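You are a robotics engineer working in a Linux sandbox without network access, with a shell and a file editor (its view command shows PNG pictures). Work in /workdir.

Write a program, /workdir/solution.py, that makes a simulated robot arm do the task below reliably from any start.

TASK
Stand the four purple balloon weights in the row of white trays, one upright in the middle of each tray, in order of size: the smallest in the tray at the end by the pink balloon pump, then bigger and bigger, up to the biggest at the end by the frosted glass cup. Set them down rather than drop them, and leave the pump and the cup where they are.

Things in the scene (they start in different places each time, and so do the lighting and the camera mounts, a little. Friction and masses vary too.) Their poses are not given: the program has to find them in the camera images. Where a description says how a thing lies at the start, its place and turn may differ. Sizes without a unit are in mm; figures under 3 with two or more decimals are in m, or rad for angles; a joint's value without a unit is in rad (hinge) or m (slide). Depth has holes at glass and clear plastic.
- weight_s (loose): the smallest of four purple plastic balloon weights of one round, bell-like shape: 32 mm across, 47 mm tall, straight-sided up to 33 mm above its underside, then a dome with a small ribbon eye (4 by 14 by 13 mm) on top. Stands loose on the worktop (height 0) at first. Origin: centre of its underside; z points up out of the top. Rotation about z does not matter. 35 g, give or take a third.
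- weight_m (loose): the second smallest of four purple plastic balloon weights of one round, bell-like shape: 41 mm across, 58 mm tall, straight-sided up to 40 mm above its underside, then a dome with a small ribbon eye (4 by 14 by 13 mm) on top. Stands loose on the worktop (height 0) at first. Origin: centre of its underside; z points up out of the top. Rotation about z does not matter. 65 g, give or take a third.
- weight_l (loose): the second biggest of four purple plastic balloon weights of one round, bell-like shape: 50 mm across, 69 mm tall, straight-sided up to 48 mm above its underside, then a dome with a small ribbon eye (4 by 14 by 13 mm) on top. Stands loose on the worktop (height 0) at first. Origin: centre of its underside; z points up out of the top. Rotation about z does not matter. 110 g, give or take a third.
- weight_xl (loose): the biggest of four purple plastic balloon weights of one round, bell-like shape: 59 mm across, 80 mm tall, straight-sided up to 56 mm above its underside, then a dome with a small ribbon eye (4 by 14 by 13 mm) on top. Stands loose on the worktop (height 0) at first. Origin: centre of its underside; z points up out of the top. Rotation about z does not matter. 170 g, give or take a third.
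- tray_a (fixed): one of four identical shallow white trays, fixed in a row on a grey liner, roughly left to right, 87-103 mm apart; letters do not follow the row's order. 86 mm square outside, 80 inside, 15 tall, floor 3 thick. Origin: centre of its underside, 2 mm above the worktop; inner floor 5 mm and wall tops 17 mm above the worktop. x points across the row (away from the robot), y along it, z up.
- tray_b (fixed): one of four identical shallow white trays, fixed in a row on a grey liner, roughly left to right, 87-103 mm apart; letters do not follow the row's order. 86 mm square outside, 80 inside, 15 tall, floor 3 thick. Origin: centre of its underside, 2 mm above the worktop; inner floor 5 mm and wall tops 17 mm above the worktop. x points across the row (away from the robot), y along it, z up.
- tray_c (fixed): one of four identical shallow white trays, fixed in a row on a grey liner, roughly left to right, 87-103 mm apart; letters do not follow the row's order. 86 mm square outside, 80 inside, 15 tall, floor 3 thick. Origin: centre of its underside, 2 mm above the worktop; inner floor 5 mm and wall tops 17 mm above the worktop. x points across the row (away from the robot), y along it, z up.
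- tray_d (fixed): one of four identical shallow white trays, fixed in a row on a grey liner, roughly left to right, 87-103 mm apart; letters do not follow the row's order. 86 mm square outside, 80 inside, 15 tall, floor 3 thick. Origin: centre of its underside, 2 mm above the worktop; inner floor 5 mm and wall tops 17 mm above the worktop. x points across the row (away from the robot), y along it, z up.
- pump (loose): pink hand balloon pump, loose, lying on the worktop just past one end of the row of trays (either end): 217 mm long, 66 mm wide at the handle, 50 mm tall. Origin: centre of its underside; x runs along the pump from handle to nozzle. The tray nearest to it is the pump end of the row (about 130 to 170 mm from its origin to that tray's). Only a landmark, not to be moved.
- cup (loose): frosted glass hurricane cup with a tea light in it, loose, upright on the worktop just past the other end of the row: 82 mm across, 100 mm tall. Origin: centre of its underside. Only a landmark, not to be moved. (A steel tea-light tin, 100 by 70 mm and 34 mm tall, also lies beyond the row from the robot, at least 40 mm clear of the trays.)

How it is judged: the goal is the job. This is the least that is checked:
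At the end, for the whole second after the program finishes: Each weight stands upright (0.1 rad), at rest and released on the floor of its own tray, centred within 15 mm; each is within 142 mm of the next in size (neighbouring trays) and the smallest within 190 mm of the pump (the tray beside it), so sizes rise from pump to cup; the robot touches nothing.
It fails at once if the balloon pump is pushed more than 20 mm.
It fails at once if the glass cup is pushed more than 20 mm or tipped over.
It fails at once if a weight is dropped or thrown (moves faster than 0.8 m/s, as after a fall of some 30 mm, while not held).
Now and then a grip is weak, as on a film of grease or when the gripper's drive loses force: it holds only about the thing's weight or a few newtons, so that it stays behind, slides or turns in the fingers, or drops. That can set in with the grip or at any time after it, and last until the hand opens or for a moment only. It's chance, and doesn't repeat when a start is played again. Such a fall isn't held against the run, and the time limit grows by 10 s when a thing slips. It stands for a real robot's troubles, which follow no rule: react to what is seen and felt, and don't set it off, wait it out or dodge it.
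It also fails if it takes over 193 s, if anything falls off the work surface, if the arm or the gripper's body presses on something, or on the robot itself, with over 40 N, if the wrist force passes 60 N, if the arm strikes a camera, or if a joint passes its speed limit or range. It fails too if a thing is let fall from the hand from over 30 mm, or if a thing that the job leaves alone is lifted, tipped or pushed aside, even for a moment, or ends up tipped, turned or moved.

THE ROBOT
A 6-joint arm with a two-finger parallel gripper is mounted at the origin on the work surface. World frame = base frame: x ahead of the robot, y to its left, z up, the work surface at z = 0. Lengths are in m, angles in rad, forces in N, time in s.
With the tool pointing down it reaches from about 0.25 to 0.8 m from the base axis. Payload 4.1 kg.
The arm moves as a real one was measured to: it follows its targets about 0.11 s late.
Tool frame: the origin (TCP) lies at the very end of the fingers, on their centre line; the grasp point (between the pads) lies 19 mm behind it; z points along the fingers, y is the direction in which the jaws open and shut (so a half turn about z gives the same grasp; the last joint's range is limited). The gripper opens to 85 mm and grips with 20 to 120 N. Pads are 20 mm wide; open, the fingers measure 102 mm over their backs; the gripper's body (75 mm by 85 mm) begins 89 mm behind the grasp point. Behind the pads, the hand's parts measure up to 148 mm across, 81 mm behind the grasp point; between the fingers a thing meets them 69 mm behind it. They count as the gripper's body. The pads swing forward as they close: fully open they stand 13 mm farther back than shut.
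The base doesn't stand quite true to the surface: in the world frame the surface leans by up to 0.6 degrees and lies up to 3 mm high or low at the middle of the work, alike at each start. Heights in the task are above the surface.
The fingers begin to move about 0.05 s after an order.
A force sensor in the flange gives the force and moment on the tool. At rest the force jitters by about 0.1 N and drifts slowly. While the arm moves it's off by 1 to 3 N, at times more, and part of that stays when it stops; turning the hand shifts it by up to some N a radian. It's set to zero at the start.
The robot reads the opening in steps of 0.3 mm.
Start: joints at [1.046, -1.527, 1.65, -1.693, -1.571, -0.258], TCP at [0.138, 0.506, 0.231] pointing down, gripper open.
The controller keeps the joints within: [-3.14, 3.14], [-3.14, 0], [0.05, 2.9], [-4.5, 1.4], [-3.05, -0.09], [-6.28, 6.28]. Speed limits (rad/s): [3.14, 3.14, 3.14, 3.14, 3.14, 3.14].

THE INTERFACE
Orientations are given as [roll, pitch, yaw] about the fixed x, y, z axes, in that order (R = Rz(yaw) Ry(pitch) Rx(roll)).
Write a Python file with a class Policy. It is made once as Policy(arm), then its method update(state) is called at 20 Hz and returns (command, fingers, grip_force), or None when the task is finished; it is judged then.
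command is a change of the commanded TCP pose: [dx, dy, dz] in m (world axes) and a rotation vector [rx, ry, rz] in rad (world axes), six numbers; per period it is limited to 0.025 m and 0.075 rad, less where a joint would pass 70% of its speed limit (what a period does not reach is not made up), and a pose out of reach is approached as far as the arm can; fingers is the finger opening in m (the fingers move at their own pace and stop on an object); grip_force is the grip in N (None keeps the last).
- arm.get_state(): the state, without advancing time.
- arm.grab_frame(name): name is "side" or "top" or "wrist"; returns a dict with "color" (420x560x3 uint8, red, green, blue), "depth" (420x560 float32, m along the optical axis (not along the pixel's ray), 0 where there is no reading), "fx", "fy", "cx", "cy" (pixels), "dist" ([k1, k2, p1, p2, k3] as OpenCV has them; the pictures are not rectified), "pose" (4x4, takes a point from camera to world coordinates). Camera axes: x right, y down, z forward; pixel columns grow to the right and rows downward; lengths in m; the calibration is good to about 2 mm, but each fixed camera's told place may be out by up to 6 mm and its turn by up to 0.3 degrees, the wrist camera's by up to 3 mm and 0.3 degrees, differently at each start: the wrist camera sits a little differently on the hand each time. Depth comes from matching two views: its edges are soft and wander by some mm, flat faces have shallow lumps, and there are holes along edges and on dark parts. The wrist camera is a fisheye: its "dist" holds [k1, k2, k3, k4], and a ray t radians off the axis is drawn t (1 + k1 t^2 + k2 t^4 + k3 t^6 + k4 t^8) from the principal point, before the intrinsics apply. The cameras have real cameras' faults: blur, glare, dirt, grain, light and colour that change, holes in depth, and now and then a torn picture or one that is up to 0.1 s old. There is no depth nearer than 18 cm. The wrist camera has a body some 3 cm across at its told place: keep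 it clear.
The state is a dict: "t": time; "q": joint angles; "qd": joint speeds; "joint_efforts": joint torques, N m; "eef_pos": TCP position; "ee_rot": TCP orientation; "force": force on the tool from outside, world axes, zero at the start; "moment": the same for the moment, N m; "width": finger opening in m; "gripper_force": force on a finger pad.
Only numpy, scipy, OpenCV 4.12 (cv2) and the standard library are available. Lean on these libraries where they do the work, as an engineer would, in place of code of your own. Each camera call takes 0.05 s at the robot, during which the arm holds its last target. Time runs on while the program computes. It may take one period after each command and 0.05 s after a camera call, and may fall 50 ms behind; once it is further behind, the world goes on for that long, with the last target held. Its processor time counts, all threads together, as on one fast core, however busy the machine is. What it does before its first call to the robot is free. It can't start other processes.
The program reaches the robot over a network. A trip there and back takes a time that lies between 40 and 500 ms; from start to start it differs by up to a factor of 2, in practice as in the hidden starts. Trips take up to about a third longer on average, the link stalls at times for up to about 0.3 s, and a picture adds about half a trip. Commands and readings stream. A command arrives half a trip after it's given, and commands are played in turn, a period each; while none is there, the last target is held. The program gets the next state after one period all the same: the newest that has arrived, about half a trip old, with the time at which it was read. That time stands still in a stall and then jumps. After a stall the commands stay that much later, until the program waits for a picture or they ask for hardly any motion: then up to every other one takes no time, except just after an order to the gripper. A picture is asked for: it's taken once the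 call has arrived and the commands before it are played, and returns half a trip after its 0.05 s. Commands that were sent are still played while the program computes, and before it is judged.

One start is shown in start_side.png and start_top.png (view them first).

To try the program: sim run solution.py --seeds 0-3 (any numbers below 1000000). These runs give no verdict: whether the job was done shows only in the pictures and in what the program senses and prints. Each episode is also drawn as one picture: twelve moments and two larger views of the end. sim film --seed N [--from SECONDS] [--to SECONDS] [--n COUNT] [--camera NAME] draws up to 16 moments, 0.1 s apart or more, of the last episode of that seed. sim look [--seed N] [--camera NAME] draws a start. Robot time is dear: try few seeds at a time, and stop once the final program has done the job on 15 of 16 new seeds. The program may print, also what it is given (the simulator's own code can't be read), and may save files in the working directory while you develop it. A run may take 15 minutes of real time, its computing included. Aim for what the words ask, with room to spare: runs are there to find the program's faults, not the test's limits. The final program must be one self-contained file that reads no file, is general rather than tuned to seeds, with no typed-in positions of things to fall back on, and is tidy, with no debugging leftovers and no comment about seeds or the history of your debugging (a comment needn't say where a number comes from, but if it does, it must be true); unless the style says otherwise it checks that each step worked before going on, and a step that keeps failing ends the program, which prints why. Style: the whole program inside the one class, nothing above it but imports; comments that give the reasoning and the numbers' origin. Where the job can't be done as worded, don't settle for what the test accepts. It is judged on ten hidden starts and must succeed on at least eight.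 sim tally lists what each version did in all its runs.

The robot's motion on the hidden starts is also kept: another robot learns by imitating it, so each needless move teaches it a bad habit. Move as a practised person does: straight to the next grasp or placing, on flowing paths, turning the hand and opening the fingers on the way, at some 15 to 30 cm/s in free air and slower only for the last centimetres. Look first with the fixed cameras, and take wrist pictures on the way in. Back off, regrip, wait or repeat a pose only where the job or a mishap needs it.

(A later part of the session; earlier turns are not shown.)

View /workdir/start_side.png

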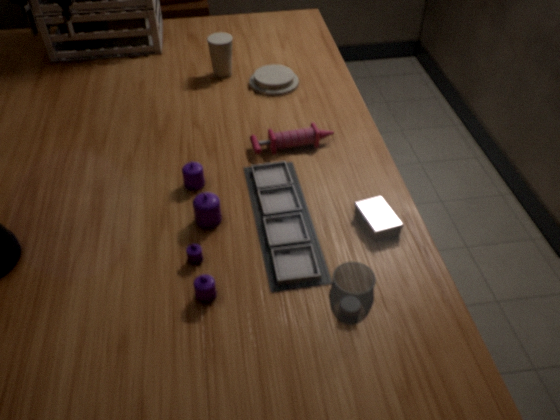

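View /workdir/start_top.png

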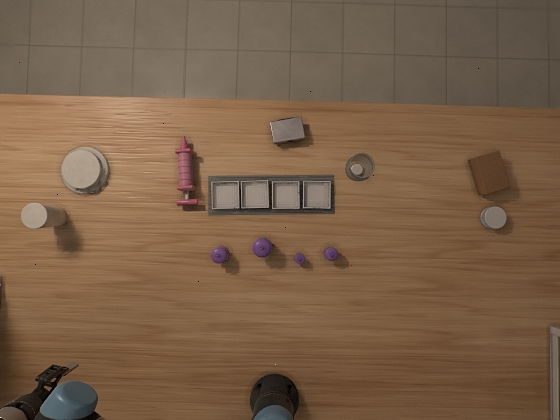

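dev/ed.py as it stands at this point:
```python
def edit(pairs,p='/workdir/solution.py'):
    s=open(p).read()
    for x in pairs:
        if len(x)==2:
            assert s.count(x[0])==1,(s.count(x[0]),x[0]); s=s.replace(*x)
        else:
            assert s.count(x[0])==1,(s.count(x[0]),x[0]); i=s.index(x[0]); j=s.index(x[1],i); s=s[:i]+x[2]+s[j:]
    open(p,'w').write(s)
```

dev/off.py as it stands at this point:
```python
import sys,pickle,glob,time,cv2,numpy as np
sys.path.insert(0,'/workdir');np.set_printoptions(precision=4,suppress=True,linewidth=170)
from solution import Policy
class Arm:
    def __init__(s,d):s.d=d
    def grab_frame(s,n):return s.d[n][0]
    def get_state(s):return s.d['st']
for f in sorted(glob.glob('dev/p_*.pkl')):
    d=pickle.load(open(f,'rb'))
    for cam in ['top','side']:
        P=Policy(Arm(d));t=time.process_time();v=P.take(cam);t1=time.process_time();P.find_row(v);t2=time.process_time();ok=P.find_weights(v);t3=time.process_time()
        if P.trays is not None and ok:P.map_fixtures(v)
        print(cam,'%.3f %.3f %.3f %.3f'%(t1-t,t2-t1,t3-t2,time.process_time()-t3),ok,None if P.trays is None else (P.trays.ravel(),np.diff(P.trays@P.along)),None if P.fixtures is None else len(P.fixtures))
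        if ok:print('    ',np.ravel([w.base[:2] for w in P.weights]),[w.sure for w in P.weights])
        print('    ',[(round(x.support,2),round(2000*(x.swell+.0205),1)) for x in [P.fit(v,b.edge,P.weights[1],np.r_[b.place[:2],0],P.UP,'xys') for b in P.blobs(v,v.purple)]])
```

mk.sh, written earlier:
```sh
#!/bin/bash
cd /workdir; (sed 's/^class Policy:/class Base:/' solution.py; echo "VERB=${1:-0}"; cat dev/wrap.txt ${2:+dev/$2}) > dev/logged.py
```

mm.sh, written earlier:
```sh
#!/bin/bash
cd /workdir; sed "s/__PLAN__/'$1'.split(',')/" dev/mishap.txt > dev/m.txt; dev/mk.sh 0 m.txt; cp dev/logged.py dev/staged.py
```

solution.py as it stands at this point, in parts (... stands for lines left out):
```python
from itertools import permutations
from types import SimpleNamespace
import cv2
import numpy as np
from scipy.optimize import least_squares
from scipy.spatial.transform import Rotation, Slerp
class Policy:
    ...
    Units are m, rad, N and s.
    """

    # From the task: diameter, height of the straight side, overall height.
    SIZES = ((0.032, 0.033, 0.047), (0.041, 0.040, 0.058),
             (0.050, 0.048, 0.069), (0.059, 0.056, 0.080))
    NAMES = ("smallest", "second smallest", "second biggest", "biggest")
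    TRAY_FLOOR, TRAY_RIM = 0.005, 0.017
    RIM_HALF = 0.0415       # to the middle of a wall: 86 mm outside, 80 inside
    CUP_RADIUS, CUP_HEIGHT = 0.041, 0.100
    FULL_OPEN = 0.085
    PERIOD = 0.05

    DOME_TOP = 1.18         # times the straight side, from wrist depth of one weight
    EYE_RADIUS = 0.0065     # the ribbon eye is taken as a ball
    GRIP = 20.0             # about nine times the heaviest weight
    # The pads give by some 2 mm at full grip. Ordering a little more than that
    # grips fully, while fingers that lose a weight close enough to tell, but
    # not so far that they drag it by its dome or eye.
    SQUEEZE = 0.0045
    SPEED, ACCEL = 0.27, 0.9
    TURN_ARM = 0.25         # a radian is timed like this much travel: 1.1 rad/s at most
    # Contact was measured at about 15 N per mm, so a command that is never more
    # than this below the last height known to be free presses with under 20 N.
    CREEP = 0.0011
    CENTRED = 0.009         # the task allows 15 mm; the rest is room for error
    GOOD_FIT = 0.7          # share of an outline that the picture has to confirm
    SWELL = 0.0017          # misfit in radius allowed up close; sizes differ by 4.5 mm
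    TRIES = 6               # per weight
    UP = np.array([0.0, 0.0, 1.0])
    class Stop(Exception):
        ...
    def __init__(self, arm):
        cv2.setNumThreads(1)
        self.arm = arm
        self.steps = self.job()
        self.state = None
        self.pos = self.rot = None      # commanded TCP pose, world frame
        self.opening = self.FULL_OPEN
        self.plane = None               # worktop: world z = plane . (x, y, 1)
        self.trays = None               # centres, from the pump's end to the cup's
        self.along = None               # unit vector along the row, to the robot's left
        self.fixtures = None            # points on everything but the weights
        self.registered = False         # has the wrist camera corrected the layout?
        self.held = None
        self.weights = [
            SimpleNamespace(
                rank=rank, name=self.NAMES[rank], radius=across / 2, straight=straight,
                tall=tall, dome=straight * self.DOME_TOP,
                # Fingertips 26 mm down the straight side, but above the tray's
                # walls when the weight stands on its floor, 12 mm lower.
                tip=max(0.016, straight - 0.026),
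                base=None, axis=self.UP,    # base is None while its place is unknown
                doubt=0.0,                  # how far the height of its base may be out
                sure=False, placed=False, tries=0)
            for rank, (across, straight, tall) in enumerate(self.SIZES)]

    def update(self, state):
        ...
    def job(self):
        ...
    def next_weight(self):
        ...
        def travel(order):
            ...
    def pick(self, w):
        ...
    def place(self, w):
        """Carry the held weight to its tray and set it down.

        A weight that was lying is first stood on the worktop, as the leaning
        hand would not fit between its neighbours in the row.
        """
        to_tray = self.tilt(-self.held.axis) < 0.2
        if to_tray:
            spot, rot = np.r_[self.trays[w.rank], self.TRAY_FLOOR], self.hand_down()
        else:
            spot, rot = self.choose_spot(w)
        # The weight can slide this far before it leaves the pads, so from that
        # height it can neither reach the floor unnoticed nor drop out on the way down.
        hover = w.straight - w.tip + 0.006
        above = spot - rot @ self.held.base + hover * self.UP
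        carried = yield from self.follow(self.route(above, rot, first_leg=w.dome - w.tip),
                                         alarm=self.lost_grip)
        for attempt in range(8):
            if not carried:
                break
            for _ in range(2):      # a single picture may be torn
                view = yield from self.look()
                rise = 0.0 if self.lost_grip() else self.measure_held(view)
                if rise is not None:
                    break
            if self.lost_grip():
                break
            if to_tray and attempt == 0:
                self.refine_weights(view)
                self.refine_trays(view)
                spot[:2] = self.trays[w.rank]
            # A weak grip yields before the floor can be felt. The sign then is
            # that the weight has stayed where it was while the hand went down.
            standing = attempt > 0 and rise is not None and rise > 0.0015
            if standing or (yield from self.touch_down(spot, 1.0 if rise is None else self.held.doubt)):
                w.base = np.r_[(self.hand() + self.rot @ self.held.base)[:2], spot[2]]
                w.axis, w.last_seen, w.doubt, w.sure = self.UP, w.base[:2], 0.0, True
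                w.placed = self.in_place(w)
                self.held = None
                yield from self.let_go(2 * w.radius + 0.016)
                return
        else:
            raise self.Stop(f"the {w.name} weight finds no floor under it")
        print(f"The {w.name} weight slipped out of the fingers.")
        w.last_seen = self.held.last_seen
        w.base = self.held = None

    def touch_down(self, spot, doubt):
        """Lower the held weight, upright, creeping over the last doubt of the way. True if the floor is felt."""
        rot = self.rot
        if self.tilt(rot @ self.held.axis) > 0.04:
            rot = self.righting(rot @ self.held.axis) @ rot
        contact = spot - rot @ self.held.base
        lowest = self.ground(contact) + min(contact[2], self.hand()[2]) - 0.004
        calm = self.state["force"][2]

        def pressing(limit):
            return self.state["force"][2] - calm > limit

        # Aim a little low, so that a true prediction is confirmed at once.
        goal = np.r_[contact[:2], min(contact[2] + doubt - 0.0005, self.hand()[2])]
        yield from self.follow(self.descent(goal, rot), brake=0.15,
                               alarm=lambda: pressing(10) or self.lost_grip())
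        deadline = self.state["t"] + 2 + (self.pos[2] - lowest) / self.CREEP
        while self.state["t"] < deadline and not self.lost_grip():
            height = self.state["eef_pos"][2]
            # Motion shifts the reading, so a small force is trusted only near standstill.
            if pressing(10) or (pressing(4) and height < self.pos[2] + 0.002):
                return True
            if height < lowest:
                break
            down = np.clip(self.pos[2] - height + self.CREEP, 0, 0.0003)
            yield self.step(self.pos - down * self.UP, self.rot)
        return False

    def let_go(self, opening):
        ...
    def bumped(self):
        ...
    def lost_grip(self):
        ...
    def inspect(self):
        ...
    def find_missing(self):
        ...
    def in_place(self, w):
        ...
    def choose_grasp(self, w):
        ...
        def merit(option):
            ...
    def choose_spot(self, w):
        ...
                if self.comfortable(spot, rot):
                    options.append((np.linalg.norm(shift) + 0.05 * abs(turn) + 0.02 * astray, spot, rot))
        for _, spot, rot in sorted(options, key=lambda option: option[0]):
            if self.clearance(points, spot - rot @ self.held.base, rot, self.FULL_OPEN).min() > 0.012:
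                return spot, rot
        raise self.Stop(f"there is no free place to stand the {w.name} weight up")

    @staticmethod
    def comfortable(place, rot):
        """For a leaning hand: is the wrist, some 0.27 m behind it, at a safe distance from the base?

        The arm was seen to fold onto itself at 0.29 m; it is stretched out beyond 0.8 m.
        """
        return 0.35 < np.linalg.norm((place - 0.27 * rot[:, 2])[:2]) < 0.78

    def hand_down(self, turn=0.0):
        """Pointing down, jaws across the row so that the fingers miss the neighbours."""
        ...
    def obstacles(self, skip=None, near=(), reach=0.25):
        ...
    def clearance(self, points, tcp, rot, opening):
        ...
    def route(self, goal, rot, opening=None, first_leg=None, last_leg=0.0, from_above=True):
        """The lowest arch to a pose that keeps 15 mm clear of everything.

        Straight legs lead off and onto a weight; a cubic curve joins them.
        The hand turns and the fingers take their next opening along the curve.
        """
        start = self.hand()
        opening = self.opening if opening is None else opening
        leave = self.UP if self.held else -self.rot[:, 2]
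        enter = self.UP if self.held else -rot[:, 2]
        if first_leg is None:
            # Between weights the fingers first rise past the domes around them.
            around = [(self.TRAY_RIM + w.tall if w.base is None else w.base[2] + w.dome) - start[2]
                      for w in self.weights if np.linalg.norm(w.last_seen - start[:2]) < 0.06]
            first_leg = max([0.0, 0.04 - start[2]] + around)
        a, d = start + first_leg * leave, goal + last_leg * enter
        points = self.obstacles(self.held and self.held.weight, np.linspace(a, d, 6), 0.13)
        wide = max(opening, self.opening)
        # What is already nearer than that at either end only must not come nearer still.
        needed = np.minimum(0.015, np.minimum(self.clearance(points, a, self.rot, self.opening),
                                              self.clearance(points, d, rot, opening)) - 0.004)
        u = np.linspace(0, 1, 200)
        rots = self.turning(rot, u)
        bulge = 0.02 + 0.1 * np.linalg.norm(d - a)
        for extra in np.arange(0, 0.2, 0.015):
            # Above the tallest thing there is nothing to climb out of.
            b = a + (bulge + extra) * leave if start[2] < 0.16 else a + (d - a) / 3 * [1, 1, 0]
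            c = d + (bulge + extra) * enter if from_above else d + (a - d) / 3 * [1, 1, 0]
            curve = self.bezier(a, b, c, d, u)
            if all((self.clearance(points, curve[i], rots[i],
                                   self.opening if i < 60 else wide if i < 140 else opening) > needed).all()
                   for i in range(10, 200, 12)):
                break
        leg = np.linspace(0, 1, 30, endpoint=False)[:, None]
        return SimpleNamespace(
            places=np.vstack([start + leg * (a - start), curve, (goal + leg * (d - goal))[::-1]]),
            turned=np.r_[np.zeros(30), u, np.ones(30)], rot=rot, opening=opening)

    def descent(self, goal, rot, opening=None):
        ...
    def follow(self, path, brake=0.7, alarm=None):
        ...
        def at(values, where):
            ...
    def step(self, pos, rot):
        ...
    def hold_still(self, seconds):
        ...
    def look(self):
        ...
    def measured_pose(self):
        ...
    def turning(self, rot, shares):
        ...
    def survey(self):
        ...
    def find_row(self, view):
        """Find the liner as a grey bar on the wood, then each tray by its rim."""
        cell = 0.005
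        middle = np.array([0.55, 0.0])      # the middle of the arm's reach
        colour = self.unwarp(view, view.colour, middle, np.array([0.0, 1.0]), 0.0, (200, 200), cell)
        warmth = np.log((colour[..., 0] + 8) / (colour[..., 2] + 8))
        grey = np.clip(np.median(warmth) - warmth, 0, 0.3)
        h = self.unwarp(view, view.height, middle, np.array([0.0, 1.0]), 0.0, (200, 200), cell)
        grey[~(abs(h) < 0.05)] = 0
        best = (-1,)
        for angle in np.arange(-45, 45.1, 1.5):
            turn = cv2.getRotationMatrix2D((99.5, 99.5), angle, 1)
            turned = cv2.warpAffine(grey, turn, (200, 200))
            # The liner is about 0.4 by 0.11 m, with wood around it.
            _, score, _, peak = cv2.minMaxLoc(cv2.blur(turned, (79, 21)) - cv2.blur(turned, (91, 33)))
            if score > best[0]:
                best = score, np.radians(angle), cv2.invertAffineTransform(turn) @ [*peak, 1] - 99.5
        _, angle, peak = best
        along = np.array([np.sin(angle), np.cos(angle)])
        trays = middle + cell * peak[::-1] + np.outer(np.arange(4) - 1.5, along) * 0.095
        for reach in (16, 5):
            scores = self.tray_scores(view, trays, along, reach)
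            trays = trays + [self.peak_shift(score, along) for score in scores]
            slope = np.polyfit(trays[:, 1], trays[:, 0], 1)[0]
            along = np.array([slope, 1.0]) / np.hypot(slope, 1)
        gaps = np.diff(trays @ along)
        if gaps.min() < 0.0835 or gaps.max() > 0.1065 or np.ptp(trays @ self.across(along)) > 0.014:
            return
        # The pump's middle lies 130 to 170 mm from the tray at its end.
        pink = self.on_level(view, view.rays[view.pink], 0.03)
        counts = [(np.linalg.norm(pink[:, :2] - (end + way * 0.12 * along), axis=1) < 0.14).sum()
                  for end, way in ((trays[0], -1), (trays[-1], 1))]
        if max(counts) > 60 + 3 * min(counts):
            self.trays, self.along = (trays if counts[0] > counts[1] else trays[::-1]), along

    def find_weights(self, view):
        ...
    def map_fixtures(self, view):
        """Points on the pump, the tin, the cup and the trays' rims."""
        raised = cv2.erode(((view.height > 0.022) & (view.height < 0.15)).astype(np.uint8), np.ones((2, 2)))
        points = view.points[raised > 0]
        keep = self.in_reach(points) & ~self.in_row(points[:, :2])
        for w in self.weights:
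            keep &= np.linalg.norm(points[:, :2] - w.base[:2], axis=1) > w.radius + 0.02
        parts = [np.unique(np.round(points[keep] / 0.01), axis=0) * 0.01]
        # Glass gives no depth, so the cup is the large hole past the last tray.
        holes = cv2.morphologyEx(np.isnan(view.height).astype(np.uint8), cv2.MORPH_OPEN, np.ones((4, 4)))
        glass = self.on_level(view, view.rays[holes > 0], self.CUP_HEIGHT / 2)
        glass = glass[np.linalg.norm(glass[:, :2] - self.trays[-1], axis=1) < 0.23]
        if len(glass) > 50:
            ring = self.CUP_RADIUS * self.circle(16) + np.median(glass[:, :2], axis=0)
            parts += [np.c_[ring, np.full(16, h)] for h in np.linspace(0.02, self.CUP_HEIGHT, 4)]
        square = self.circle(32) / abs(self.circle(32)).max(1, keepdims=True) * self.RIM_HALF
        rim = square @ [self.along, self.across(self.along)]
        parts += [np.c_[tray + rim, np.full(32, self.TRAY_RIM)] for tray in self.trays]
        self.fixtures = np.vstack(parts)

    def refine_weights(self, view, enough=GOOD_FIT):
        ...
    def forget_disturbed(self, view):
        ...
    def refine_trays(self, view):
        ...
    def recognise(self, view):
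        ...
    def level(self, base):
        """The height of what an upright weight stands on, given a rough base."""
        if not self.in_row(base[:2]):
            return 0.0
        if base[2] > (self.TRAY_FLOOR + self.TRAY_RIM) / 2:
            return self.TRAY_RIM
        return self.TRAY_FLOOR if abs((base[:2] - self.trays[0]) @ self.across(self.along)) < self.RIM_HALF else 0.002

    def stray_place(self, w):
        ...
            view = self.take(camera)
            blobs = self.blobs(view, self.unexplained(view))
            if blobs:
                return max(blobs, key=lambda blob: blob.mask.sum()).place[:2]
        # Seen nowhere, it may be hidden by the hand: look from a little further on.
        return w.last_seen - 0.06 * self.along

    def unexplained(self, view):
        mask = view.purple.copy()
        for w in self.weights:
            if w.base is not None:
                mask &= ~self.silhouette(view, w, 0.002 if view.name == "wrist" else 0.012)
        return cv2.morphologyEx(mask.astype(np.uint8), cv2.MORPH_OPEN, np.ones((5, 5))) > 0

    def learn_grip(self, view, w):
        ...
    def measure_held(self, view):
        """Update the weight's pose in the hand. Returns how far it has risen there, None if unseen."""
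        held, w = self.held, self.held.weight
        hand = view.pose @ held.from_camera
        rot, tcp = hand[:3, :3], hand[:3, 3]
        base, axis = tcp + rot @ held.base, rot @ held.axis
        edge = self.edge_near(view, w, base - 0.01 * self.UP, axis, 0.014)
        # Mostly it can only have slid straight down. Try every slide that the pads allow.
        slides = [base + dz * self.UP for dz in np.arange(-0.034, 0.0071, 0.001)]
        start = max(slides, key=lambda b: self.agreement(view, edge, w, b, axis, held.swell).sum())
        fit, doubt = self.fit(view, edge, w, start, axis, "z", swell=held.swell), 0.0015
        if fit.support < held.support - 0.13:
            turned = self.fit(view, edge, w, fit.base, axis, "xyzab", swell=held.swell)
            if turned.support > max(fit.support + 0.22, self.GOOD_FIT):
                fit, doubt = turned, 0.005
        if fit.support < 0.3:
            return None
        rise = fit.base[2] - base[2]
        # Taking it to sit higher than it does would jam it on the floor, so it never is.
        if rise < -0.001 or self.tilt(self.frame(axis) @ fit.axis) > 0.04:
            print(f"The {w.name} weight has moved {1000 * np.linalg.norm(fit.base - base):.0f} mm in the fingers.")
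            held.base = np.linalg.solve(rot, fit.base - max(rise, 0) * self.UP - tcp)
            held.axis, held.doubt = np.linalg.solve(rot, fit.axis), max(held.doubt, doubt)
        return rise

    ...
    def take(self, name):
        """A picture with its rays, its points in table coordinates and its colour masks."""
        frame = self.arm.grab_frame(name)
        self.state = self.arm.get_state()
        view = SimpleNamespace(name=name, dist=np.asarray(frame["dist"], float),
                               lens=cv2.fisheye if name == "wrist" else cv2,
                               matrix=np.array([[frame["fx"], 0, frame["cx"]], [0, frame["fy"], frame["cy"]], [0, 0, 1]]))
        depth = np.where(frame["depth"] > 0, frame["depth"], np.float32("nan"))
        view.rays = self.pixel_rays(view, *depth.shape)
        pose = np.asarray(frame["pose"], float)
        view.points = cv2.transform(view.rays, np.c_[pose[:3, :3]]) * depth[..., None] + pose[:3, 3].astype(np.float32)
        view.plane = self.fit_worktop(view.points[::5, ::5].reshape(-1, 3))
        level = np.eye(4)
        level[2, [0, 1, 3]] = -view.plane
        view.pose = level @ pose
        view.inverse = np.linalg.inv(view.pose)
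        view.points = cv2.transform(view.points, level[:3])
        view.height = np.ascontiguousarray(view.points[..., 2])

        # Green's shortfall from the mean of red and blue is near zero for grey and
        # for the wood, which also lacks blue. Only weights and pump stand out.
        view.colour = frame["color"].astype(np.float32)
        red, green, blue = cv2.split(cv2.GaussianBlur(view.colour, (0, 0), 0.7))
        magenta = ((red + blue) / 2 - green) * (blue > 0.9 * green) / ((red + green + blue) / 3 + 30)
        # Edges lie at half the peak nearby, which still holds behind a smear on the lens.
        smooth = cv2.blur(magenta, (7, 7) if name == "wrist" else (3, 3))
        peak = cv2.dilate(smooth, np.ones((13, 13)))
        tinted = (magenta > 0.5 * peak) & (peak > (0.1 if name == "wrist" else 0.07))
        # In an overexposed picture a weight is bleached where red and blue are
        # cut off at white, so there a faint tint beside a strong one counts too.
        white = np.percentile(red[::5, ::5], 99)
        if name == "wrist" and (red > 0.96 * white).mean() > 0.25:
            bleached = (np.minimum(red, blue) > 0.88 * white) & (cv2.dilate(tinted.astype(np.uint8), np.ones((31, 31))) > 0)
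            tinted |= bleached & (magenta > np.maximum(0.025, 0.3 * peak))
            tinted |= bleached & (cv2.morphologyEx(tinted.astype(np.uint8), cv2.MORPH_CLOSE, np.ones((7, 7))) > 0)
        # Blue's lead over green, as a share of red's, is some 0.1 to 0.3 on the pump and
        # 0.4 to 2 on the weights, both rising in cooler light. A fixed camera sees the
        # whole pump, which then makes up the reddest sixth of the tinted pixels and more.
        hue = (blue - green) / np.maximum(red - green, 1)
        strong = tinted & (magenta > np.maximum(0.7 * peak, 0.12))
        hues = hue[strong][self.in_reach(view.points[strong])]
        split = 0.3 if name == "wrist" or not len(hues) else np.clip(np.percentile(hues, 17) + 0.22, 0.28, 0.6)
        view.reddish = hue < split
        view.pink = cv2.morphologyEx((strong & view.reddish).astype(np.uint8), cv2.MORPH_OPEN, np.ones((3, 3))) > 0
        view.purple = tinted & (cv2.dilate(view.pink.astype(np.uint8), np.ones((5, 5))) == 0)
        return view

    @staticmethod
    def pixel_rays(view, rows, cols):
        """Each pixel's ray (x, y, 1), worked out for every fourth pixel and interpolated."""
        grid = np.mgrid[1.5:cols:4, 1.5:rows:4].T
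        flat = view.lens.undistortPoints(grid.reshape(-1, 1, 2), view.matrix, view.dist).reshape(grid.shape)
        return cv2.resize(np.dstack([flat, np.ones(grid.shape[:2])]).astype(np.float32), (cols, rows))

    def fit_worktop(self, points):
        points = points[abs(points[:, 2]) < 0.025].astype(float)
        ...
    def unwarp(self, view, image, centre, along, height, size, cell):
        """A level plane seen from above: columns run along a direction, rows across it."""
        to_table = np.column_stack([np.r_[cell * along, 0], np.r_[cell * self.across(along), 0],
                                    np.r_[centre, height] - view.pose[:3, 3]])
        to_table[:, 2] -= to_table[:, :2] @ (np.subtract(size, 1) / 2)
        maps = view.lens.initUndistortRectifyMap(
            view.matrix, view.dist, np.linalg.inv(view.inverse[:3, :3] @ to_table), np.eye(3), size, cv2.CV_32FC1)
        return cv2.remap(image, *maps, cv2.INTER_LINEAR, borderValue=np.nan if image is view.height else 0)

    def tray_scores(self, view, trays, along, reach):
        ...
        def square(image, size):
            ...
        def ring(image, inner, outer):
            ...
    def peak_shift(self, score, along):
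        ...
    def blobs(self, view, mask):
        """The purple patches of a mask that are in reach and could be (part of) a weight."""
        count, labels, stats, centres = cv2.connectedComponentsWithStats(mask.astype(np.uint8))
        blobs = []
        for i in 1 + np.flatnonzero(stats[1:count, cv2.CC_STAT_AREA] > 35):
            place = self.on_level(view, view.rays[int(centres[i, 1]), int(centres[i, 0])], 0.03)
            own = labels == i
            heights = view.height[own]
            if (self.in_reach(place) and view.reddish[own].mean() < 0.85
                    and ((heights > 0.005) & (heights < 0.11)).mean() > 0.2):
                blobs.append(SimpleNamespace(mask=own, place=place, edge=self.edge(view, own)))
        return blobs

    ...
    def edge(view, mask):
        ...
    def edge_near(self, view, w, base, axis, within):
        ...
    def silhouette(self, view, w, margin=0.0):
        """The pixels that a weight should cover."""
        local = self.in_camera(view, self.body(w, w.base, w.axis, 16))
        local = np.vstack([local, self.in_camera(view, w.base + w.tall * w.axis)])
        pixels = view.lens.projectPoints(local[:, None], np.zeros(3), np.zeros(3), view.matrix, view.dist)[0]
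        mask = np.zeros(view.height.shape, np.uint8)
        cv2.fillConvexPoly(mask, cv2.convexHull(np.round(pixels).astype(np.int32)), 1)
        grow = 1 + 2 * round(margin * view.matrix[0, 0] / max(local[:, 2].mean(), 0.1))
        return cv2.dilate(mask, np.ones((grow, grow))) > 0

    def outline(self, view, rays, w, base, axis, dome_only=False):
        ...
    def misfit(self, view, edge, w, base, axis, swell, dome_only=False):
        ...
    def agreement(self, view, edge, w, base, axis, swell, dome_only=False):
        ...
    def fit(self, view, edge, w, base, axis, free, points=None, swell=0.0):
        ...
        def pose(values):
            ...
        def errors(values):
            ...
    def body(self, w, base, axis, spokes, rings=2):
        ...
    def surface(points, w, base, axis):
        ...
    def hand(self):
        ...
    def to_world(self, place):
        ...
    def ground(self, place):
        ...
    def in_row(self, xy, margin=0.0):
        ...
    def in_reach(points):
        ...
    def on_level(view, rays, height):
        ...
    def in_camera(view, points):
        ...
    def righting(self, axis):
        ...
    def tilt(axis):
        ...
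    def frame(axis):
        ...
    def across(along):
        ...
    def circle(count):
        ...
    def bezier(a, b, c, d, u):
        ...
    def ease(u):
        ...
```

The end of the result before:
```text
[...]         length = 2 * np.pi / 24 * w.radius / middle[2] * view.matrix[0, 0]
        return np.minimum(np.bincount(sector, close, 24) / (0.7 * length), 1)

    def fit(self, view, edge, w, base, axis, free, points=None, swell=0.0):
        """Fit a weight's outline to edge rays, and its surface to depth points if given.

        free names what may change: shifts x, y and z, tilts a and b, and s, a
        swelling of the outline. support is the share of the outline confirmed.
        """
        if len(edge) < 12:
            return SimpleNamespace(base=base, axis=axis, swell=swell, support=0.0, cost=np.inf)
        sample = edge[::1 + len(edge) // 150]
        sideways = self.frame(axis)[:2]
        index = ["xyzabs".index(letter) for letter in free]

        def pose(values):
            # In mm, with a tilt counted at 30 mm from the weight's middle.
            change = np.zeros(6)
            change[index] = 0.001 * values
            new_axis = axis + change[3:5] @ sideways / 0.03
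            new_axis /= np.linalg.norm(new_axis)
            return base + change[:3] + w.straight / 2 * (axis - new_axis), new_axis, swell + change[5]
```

```bash
cd /workdir/dev; python3 - <<'E'
from ed import edit
edit([
("    # The pads give by some 2 mm","    SQUEEZE",'''    # The opening reads some 2 mm under the diameter at full grip. An order a little
    # below that grips fully; fingers that lose the weight then close far enough to
    # show it, but not so far that they drag it by its dome or eye.
'''),
("    SPEED, ACCEL = 0.27, 0.9\n","    SPEED, ACCEL = 0.27, 0.9    # a practised hand's pace in free air\n"),
("                base=None, axis=self.UP,","            for rank, (across",'''                base=None, axis=self.UP,    # base is None while its place is unknown
                last_seen=None,             # where to look for it then
                doubt=0.0,                  # how far the height of its base may be out
                sure=False,                 # known well enough to take without another look?
                placed=False, tries=0)
'''),
("            if standing or (yield from self.touch_down(spot, 1.0 if rise is None else self.held.doubt)):",
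"            doubt = np.inf if rise is None else self.held.doubt     # unseen, it is felt all the way\n            if standing or (yield from self.touch_down(spot, doubt)):"),
('''        """Lower the held weight, upright, creeping over the last doubt of the way. True if the floor is felt."""''',
'''        """Lower the held weight upright onto a spot. True if the floor is felt.

        The hand creeps from doubt above the expected contact to at most 4 mm below it.
        """'''),
("        The arm was seen to fold onto itself at 0.29 m; it is stretched out beyond 0.8 m.","        Under about 0.3 m the arm folds onto itself; beyond 0.8 m it is stretched out."),
("        # What is already nearer than that at either end only must not come nearer still.","        # Whatever is already that near at either end may come only a little nearer."),
("        grey[~(abs(h) < 0.05)] = 0\n","        grey[abs(h) > 0.05] = 0     # the floor beyond the table is grey too\n"),
(", borderValue=np.nan if image is view.height else 0)",")"),
("        gaps = np.diff(trays @ along)\n","        # The task has them 87 to 103 mm apart, in a row.\n        gaps = np.diff(trays @ along)\n"),
("        return self.TRAY_FLOOR if abs((base[:2] - self.trays[0]) @ self.across(self.along)) < self.RIM_HALF else 0.002",
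"        in_tray = abs((base[:2] - self.trays[0]) @ self.across(self.along)) < self.RIM_HALF\n        return self.TRAY_FLOOR if in_tray else self.LINER"),
("    TRAY_FLOOR, TRAY_RIM = 0.005, 0.017\n","    LINER, TRAY_FLOOR, TRAY_RIM = 0.002, 0.005, 0.017     # heights above the worktop\n"),
("(heights < 0.11)).mean() > 0.2)","(heights < 0.11)).mean() > 0.1)"),
("        # Taking it to sit higher than it does would jam it on the floor, so it never is.\n","        # A rise is never adopted: if false, it would jam the weight onto the floor.\n        # Under 1 mm, a slide cannot be told from the picture's noise.\n"),
("        view = SimpleNamespace(name=name, dist","    @staticmethod\n    def pixel_rays",'''        view = SimpleNamespace(
            name=name, colour=frame["color"].astype(np.float32),
            lens=cv2.fisheye if name == "wrist" else cv2, dist=np.asarray(frame["dist"], float),
            matrix=np.array([[frame["fx"], 0, frame["cx"]], [0, frame["fy"], frame["cy"]], [0, 0, 1]]))
        depth = np.where(frame["depth"] > 0, frame["depth"], np.nan).astype(np.float32)
        view.rays = self.pixel_rays(view, *depth.shape)
        pose = np.asarray(frame["pose"], float)
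        world = cv2.transform(view.rays * depth[..., None], pose[:3])
        # Heights are taken from the worktop in the same picture, so the camera's own error drops out.
        view.plane = self.fit_worktop(world[::5, ::5].reshape(-1, 3))
        level = np.eye(4)
        level[2, [0, 1, 3]] = -view.plane
        view.pose = level @ pose
        view.inverse = np.linalg.inv(view.pose)
        view.points = cv2.transform(world, level[:3])
        view.height = np.ascontiguousarray(view.points[..., 2])
        self.mask_colours(view)
        return view

    def mask_colours(self, view):
        """Mark the purple of the weights and the pink of the pump."""
        close_up = view.name == "wrist"
        # Green's shortfall from the mean of red and blue is near zero for grey and
        # for the wood, which also lacks blue. Only weights and pump stand out.
        red, green, blue = cv2.split(cv2.GaussianBlur(view.colour, (0, 0), 0.7))
        magenta = ((red + blue) / 2 - green) * (blue > 0.9 * green) / ((red + green + blue) / 3 + 30)
        # Edges lie at half the peak nearby, which still holds behind a smear on the lens.
        peak = cv2.dilate(cv2.blur(magenta, (7, 7) if close_up else (3, 3)), np.ones((13, 13)))
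        tinted = (magenta > 0.5 * peak) & (peak > (0.1 if close_up else 0.07))
        # In an overexposed picture a weight is bleached where red and blue are
        # cut off at white, so there a faint tint beside a strong one counts too.
        white = np.percentile(red[::5, ::5], 99)
        if close_up and (red > 0.96 * white).mean() > 0.25:
            bleached = (np.minimum(red, blue) > 0.88 * white) & self.morph(tinted, cv2.MORPH_DILATE, 31)
            tinted |= bleached & (magenta > np.maximum(0.025, 0.3 * peak))
            tinted |= bleached & self.morph(tinted, cv2.MORPH_CLOSE, 7)
        # Blue's lead over green, as a share of red's, is some 0.1 to 0.3 on the pump and
        # 0.4 to 2 on the weights, both rising in cooler light. A fixed camera sees the
        # whole pump, which then makes up the reddest sixth of the tinted pixels and more.
        hue = (blue - green) / np.maximum(red - green, 1)
        strong = tinted & (magenta > np.maximum(0.7 * peak, 0.12))
        hues = hue[strong][self.in_reach(view.points[strong])]
        split = 0.3 if close_up or not len(hues) else np.clip(np.percentile(hues, 17) + 0.22, 0.28, 0.6)
        view.reddish = hue < split
        view.pink = self.morph(strong & view.reddish, cv2.MORPH_OPEN, 3)
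        view.purple = tinted & ~self.morph(view.pink, cv2.MORPH_DILATE, 5)

    @staticmethod
    def morph(mask, operation, size):
        return cv2.morphologyEx(mask.astype(np.uint8), operation, np.ones((size, size), np.uint8)) > 0

'''),
("        raised = cv2.erode(","        keep = self.in_reach(points) & ~","        points = view.points[self.morph((view.height > 0.022) & (view.height < 0.15), cv2.MORPH_ERODE, 2)]\n"),
("        holes = cv2.morphologyEx(np.isnan(view.height).astype(np.uint8), cv2.MORPH_OPEN, np.ones((4, 4)))\n","        holes = self.morph(np.isnan(view.height), cv2.MORPH_OPEN, 4)\n"),
("view.rays[holes > 0]","view.rays[holes]"),
("        return cv2.morphologyEx(mask.astype(np.uint8), cv2.MORPH_OPEN, np.ones((5, 5))) > 0","        return self.morph(mask, cv2.MORPH_OPEN, 5)"),
("        return cv2.dilate(mask, np.ones((grow, grow))) > 0","        return self.morph(mask, cv2.MORPH_DILATE, grow)"),
("    def unexplained(self, view):\n",'    def unexplained(self, view):\n        """The purple outside the known weights, allowing for the camera\'s error."""\n'),
])
s=open('mishap.txt').read().replace("        elif kind=='slide':","""        elif kind=='feeble':
            s.opening=s.held.width+.00155
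            yield from super().place(w); return
        elif kind=='slide':""");open('mishap.txt','w').write(s)
E
cd ..; awk 'length>120{print FNR": "length}' solution.py; sed -n '/def fit(self/,$p' solution.py | sed -n 20,60p; OMP_NUM_THREADS=1 python3 dev/lk.py | grep -vc "True TTTT \["; OMP_NUM_THREADS=1 python3 dev/off.py | grep -E "^(top|side)" | cut -c1-60; dev/mm.sh feeble,feeble,feeble,feeble; sim run dev/staged.py --seeds 3;  dev/mk.sh 0; sim run dev/logged.py --seeds 0; sim run dev/logged.py --seeds 5
```

```text

        def errors(values):
            new_base, new_axis, new_swell = pose(values)
            off = self.misfit(view, sample, w, new_base, new_axis, new_swell)
            return off if points is None else np.r_[off, self.surface(points, w, new_base, new_axis) / 0.001]

        # First a loss that draws from afar, then one that ignores fingers and glare.
        values = np.zeros(len(index))
        for loss in ("soft_l1", "cauchy"):
            result = least_squares(errors, values, loss=loss, f_scale=0.7, x_scale=5.0, ftol=1e-3, max_nfev=25)
            values = result.x
        base, axis, swell = pose(values)
        # At a glancing angle the straight side mirrors the floor, and the purple ends at the dome.
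        sectors = [self.agreement(view, edge, w, base, axis, swell, dome_only) for dome_only in (False, True)]
        support = (np.maximum(*sectors) > 0.5).mean()
        return SimpleNamespace(base=base, axis=axis, swell=swell, support=support, cost=result.cost / len(result.fun))

    # ------------------------------------------------------------------ geometry

    def body(self, w, base, axis, spokes, rings=2):
        """Points in rings on a weight's straight side and dome."""
        arc = np.array([0.4, 0.8, 1.2])
        radii = w.radius * np.r_[np.ones(rings), np.cos(arc)]
        heights = np.r_[np.linspace(0, w.straight, rings), w.straight + (w.dome - w.straight) * np.sin(arc)]
        ring = self.circle(spokes) @ self.frame(axis)[:2]
        return (base + radii[:, None, None] * ring + heights[:, None, None] * axis).reshape(-1, 3)

    @staticmethod
    def surface(points, w, base, axis):
        """About how far outside a weight each point lies."""
        height = (points - base) @ axis
        aside = np.linalg.norm(points - base - height[:, None] * axis, axis=1)
        rise = w.dome - w.straight
        u, v = aside / w.radius, np.maximum(height - w.straight, 0) / rise
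        size = np.hypot(u, v) + 1e-9
        return np.maximum((size - 1) * size / (np.hypot(u / w.radius, v / rise) + 1e-9), -height)

    def hand(self):
        """The commanded TCP in table coordinates."""
        return self.pos - self.ground(self.pos) * self.UP

0
top 0.047 0.098 0.213 0.009 True (array([ 0.5546, -0.2227,  
side 0.036 0.085 0.242 0.011 True (array([ 0.5484, -0.2235, 
top 0.047 0.071 0.157 0.007 True (array([ 0.5855,  0.099 ,  
side 0.040 0.114 0.256 0.014 True (array([ 0.5918,  0.0859, 
top 0.029 0.064 0.157 0.005 True (array([ 0.5624,  0.1089,  
side 0.021 0.059 0.182 0.006 True (array([ 0.5642,  0.1125, 
top 0.037 0.100 0.217 0.009 True (array([ 0.6031, -0.2175,  
side 0.031 0.080 0.295 0.013 True (array([ 0.6016, -0.2158, 
top 0.057 0.100 0.202 0.009 True (array([ 0.6111, -0.0483,  
side 0.036 0.107 0.268 0.013 True (array([ 0.6091, -0.0526, 
top 0.043 0.095 0.220 0.009 True (array([ 0.6282, -0.1374,  
side 0.040 0.114 0.129 0.000 False None None
seed 3: stopped at 106.30 s: the program stopped with an error, or used up its computing time (106.3 s, 0.54 s of it while the program computed)
  peaks (forces smoothed over 0.04 s; joint_speed as a share of its limit): {'wrist_N': 44.12, 'joint_speed': 0.3}
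  printed:
    Traceback (most recent call last):
      File "/workdir/dev/staged.py", line 1089, in update
        s.dump(('s',st,None if s.pos is None else s.pos.copy(),s.opening))
        ~~~~~~^^^^^^^^^^^^^^^^^^^^^^^^^^^^^^^^^^^^^^^^^^^^^^^^^^^^^^^^^^^^
      File "/workdir/dev/staged.py", line 1084, in dump
        with open(s.file,'ab') as f: pickle.dump(x,f)
             ~~~~^^^^^^^^^^^^^
    OSError: [Errno 27] File too large
    /workdir/dev/r_1680002.pkl
    The grip on the second smallest weight is weak or empty.
      5.93 grip 1 True w 39.3 (array([ 1.5,  1.7, 16.3]), -0.23, 0.88)
      5.93 == MISHAP feeble rank 1
      6.34   grip force fell 4.972946246853098 0.040349 [0.393  0.2496 0.0141]
      8.51   held None [(-34.0, 0.0), (-34.0, 0.0)] cam lag 0.1
      9.23   held None [(-34.0, 0.0), (-34.0, 0.0)] cam lag 0.0
     26.03   touch False err -4.03 mm took 16.80 F -0.3
     26.73   held None [(-34.0, 0.0), (-34.0, 0.0)] cam lag 0.0
     27.43   held None [(-34.0, 0.0), (-34.0, 0.0)] cam lag 0.0
     29.49   touch False err -9.08 mm took 2.07 F -0.3
     30.21   held None [(-34.0, 0.0), (-34.0, 0.0)] cam lag 0.1
     30.87   held None [(-34.0, 0.0), (-34.0, 0.0)] cam lag 0.0
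     32.98   touch False err -14.05 mm took 2.12 F -0.3
     33.67   held None [(-34.0, 0.0), (-34.0, 0.0)] cam lag 0.0
     34.33   held None [(-34.0, 0.0), (-34.0, 0.0)] cam lag 0.0
     36.46   touch False err -19.04 mm took 2.13 F -0.2
     37.12   held None [(-34.0, 0.0), (-34.0, 0.0)] cam lag 0.5
     37.77   held None [(-34.0, 0.0), (-34.0, 0.0)] cam lag 0.5
     38.29   touch True err -19.53 mm took 0.52 F 17.0
     41.10 grip 3 True w 57.8 (array([-0.1,  1.5, 31.4]), -0.27, 0.88)
     41.10 == MISHAP feeble rank 3
     41.50   grip force fell 2.1742334582086187 0.05911 [ 0.4317 -0.0611  0.0316]
     43.35   held None [(-34.0, 0.0), (-34.0, 0.0)] cam lag 0.1
     44.06   held None [(-34.0, 0.0), (-34.0, 0.0)] cam lag 0.0
     60.73   touch False err -4.10 mm took 16.67 F -0.5
     61.47   held None [(-34.0, 0.0), (-34.0, 0.0)] cam lag 0.0
     62.18   held None [(-34.0, 0.0), (-34.0, 0.0)] cam lag 0.0
     64.34   touch False err -9.20 mm took 2.16 F -0.3
     65.04   held None [(-34.0, 0.0), (-34.0, 0.0)] cam lag 0.0
     65.76   held None [(-34.0, 0.0), (-34.0, 0.0)] cam lag 0.0
     68.03   touch False err -14.23 mm took 2.27 F -0.3
     68.78   held None [(-34.0, 0.0), (-34.0, 0.0)] cam lag 0.0
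     69.47   held None [(-34.0, 0.0), (-34.0, 0.0)] cam lag 0.0
     71.58   touch False err -19.39 mm took 2.11 F -0.5
     72.38   held None [(-34.0, 0.0), (-34.0, 0.0)] cam lag 0.0
     73.04   held None [(-34.0, 0.0), (-34.0, 0.0)] cam lag 0.0
     75.15   touch False err -24.30 mm took 2.11 F -0.2
     75.84   held None [(-34.0, 0.0), (-34.0, 0.0)] cam lag 0.1
     76.61   held None [(-34.0, 0.0), (-34.0, 0.0)] cam lag 0.0
     78.76   touch False err -29.35 mm took 2.15 F -0.4
     79.42   held None [(-34.0, 0.0), (-34.0, 0.0)] cam lag 0.0
     80.10   held None [(-34.0, 0.0), (-34.0, 0.0)] cam lag 0.0
     82.27   touch False err -34.27 mm took 2.17 F -0.5
     82.98   held None [(-34.0, 0.0), (-34.0, 0.0)] cam lag 0.1
     83.73   held None [(-34.0, 0.0), (-34.0, 0.0)] cam lag 0.0
     85.38   touch True err -37.72 mm took 1.65 F 4.8
     88.17 grip 0 True w 30.1 (array([ 0. ,  1.5, 17. ]), -0.31, 0.83)
     88.17 == MISHAP feeble rank 0
     88.56   grip force fell 7.938415723911021 0.031097000000000003 [ 0.5073 -0.1762  0.0176]
     90.71   held 0.22 [(0.22, 0.88)] cam lag 0.2
     92.25   touch True err -0.41 mm took 1.54 F 4.2
     94.88 grip 2 True w 48.6 (array([-0.1,  1.5, 23. ]), -0.36, 0.88)
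     94.88 == MISHAP feeble rank 2
     95.31   grip force fell 4.308563913800754 0.049858 [0.4526 0.0628 0.022 ]
     97.06   held 0.22 [(0.22, 0.88)] cam lag 0.3
     98.89   touch True err -1.10 mm took 1.83 F 3.1
    The second smallest weight does not pass the check.
    The biggest weight does not pass the check.
    101.63 inspect False [[0.0, 0.7], None, [-0.5, -1.5], None]
    103.01 recognise [(1, None, array([0., 0., 1.]), False), (3, array([ 0.4319, -0.0613,  0.    ]), array([0., 0., 1.]), False)]
    Traceback (most recent call last):
      File "/workdir/dev/staged.py", line 1087, in update
        try: r=super().update(st)
               ~~~~~~~~~~~~~~^^^^
      File "/workdir/dev/staged.py", line 85, in update
        return next(self.steps), self.opening, self.GRIP
               ~~~~^^^^^^^^^^^^
      File "/workdir/dev/staged.py", line 99, in job
        yield from self.find_missing()
      File "/workdir/dev/staged.py", line 293, in find_missing
        view = yield from self.look()
               ^^^^^^^^^^^^^^^^^^^^^^
      File "/workdir/dev/staged.py", line 520, in look
        view = self.take("wrist")
      File "/workdir/dev/staged.py", line 773, in take
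        frame = self.arm.grab_frame(name)
      File "/workdir/dev/staged.py", line 1081, in grab_frame
        f=arm.grab_frame(n); s.dump(('f',n,f,arm.get_state())); return f
                             ~~~~~~^^^^^^^^^^^^^^^^^^^^^^^^^^^
      File "/workdir/dev/staged.py", line 1084, in dump
        with open(s.file,'ab') as f: pickle.dump(x,f)
                                     ~~~~~~~~~~~^^^^^
    OSError: [Errno 27] File too large
seed 3 drawn, picture: /workdir/pics/film_25_3.png
1 run
seed 0: ran (31.09 s, 0.33 s of it while the program computed)
  peaks (forces smoothed over 0.04 s; joint_speed as a share of its limit): {'wrist_N': 12.18, 'joint_speed': 0.21}
  printed:
    /workdir/dev/r_1911787.pkl
      5.53 grip 2 True w 48.6 (array([ 0.5,  2.3, 22.8]), -0.47, 0.83)
      7.76   held -0.0 [(-0.0, 0.88)] cam lag 0.1
      8.98   touch True err -0.18 mm took 1.22 F 4.2
     11.43 grip 0 True w 30.1 (array([ 0.9,  2.4, 16.8]), -0.09, 0.67)
     13.62   held -0.44 [(-0.44, 0.71)] cam lag 0.1
     14.76   touch True err -0.14 mm took 1.13 F 4.1
     17.38 grip 3 True w 57.8 (array([ 0.1,  2.2, 30.8]), -0.39, 0.83)
     19.68   held -0.01 [(-0.01, 0.71)] cam lag 0.2
     20.77   touch True err 0.02 mm took 1.10 F 4.3
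     23.60 grip 1 True w 39.6 (array([ 0.2,  2.5, 17.1]), -0.29, 0.79)
     26.15   held -0.1 [(-0.1, 0.83)] cam lag 0.4
     27.45   touch True err -0.17 mm took 1.30 F 4.5
     29.59 inspect True [[-0.6, -1.1], [-0.9, -1.9], [-0.4, -0.9], [-0.1, 1.6]]
    Done: all four weights were seen standing in their trays.
seed 0 drawn, picture: /workdir/pics/film_26_0.png
1 run
seed 5: ran (34.92 s, 0.64 s of it while the program computed)
  peaks (forces smoothed over 0.04 s; joint_speed as a share of its limit): {'wrist_N': 8.49, 'joint_speed': 0.24}
  printed:
    /workdir/dev/r_2008150.pkl
      5.10 grip 2 True w 48.6 (array([ 0.4,  2.1, 22.7]), -0.28, 0.75)
      7.02   held -0.41 [(-0.41, 0.79)] cam lag 0.4
      8.12   touch True err -0.12 mm took 1.10 F 4.8
     10.69 grip 1 True w 39.3 (array([ 2.5,  2.1, 17.1]), -0.07, 0.75)
     12.33   held -0.08 [(-0.08, 0.71)] cam lag 0.2
     13.53   touch True err -0.14 mm took 1.19 F 4.3
     16.12 grip 0 True w 30.3 (array([-1.3,  2. , 16.5]), -0.19, 0.75)
     18.11   held -0.26 [(-0.26, 0.75)] cam lag 0.2
     19.14   touch True err -0.09 mm took 1.03 F 4.8
     22.29 grip 3 True w 57.6 (array([ 2. ,  2.1, 31.7]), -0.24, 0.79)
     22.96   grip force fell 9.97581062352765 0.055255000000000006 [ 0.3931 -0.2866  0.0538]
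    The biggest weight slipped out of the fingers.
     24.58 recognise [(3, array([ 0.3951, -0.2836,  0.    ]), array([0., 0., 1.]), False)]
     26.71 grip 3 True w 57.1 (array([ 0.1,  2. , 30.8]), -0.2, 0.75)
     30.23   held 0.43 [(0.43, 0.75)] cam lag 0.3
     31.36   touch True err -0.03 mm took 1.12 F 3.8
     33.50 inspect True [[0.5, -1.0], [0.9, -1.2], [0.4, -0.6], [0.6, 1.6]]
    Done: all four weights were seen standing in their trays.
seed 5 drawn, picture: /workdir/pics/film_27_5.png
1 run
```

```bash
cd /workdir/dev; rm r_1680002.pkl r_129* r_965*; python3 - <<'E'
from ed import edit
edit([
("            if self.lost_grip():\n                break\n            if to_tray","            # Fingers without drive may not close on an empty grip, so the picture has a say too.\n            if self.lost_grip() or (rise is None and self.state[\"gripper_force\"] < 2):\n                break\n            if to_tray"),
])
s=open('mishap.txt').read().replace("        elif kind=='slide':","""        elif kind=='gone':
            s.opening=2*w.radius+.001
            yield from super().place(w); return
        elif kind=='late':
            for c in super().place(w):
                if s.held and s.in_row(s.pos[:2]) and (s.hand()+s.rot@s.held.base)[2]<.015: s.opening=2*w.radius+.0006
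                yield c
            return
        elif kind=='slide':""");open('mishap.txt','w').write(s)
E
cd ..; dev/mm.sh gone,late,gone,late; sim run dev/staged.py --seeds 3
```

```text
seed 3: ran (56.1 s, 1.34 s of it while the program computed)
  peaks (forces smoothed over 0.04 s; joint_speed as a share of its limit): {'wrist_N': 9.24, 'joint_speed': 0.3}
  printed:
    /workdir/dev/r_2117581.pkl
      4.97 grip 1 True w 39.6 (array([ 0.8,  1.6, 16.3]), -0.2, 0.83)
      4.97 == MISHAP gone rank 1
      5.38   grip force fell 0.0 0.041891000000000005 [0.3929 0.2496 0.0144]
      7.45   held None [(-34.0, 0.0), (-34.0, 0.0)] cam lag 0.4
      8.20   held None [(-34.0, 0.0), (-34.0, 0.0)] cam lag 0.0
    The second smallest weight slipped out of the fingers.
      9.76 recognise [(1, None, array([0., 0., 1.]), False)]
     12.62 recognise [(1, array([0.3943, 0.2495, 0.    ]), array([0., 0., 1.]), False)]
     15.30 grip 1 True w 39.6 (array([ 1.2,  1.5, 16.3]), -0.3, 0.83)
     17.81   held -0.0 [(-0.0, 0.83)] cam lag 0.5
     18.93   touch True err 0.00 mm took 1.12 F 5.3
     21.74 grip 3 True w 57.8 (array([-0. ,  1.6, 31.4]), -0.29, 0.88)
     21.74 == MISHAP late rank 3
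     23.91   held -0.17 [(-0.17, 0.88)] cam lag 0.3
     24.70   grip force fell 0.0 0.059624 [ 0.6331 -0.1614  0.0471]
     27.09   touch False err -4.00 mm took 3.18 F -0.3
     27.80   held 4.89 [(4.89, 0.88)] cam lag 0.1
     30.44 grip 0 True w 30.1 (array([-0. ,  1.5, 16.9]), -0.33, 0.79)
     30.44 == MISHAP gone rank 0
     30.82   grip force fell 4.197368630266283 0.031354 [ 0.5074 -0.1761  0.0175]
     32.91   held None [(-34.0, 0.0), (-34.0, 0.0)] cam lag 0.2
     33.56   held None [(-34.0, 0.0), (-34.0, 0.0)] cam lag 0.0
    The smallest weight slipped out of the fingers.
     35.19 recognise [(0, None, array([0., 0., 1.]), False)]
     37.97 recognise [(0, array([ 0.508 , -0.1766,  0.    ]), array([0., 0., 1.]), False)]
     40.42 grip 0 True w 30.1 (array([ 0.7,  1.5, 16.2]), -0.36, 0.79)
     43.06   held -0.08 [(-0.08, 0.83)] cam lag 0.2
     44.06   touch True err -0.05 mm took 1.00 F 5.5
     46.48 grip 2 True w 48.6 (array([-0.2,  1.5, 23. ]), -0.36, 0.88)
     46.48 == MISHAP late rank 2
     48.72   held 0.44 [(0.44, 0.79)] cam lag 0.2
     49.51   grip force fell 0.0 0.050629 [ 0.611  -0.0688  0.0394]
     51.87   touch False err -4.05 mm took 3.15 F -0.5
     52.58   held 5.12 [(5.12, 0.88)] cam lag 0.1
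     54.61 inspect True [[-0.0, 1.0], [-0.6, -0.7], [0.2, -0.3], [0.1, -1.6]]
    Done: all four weights were seen standing in their trays.
seed 3 drawn, picture: /workdir/pics/film_28_3.png
1 run
```

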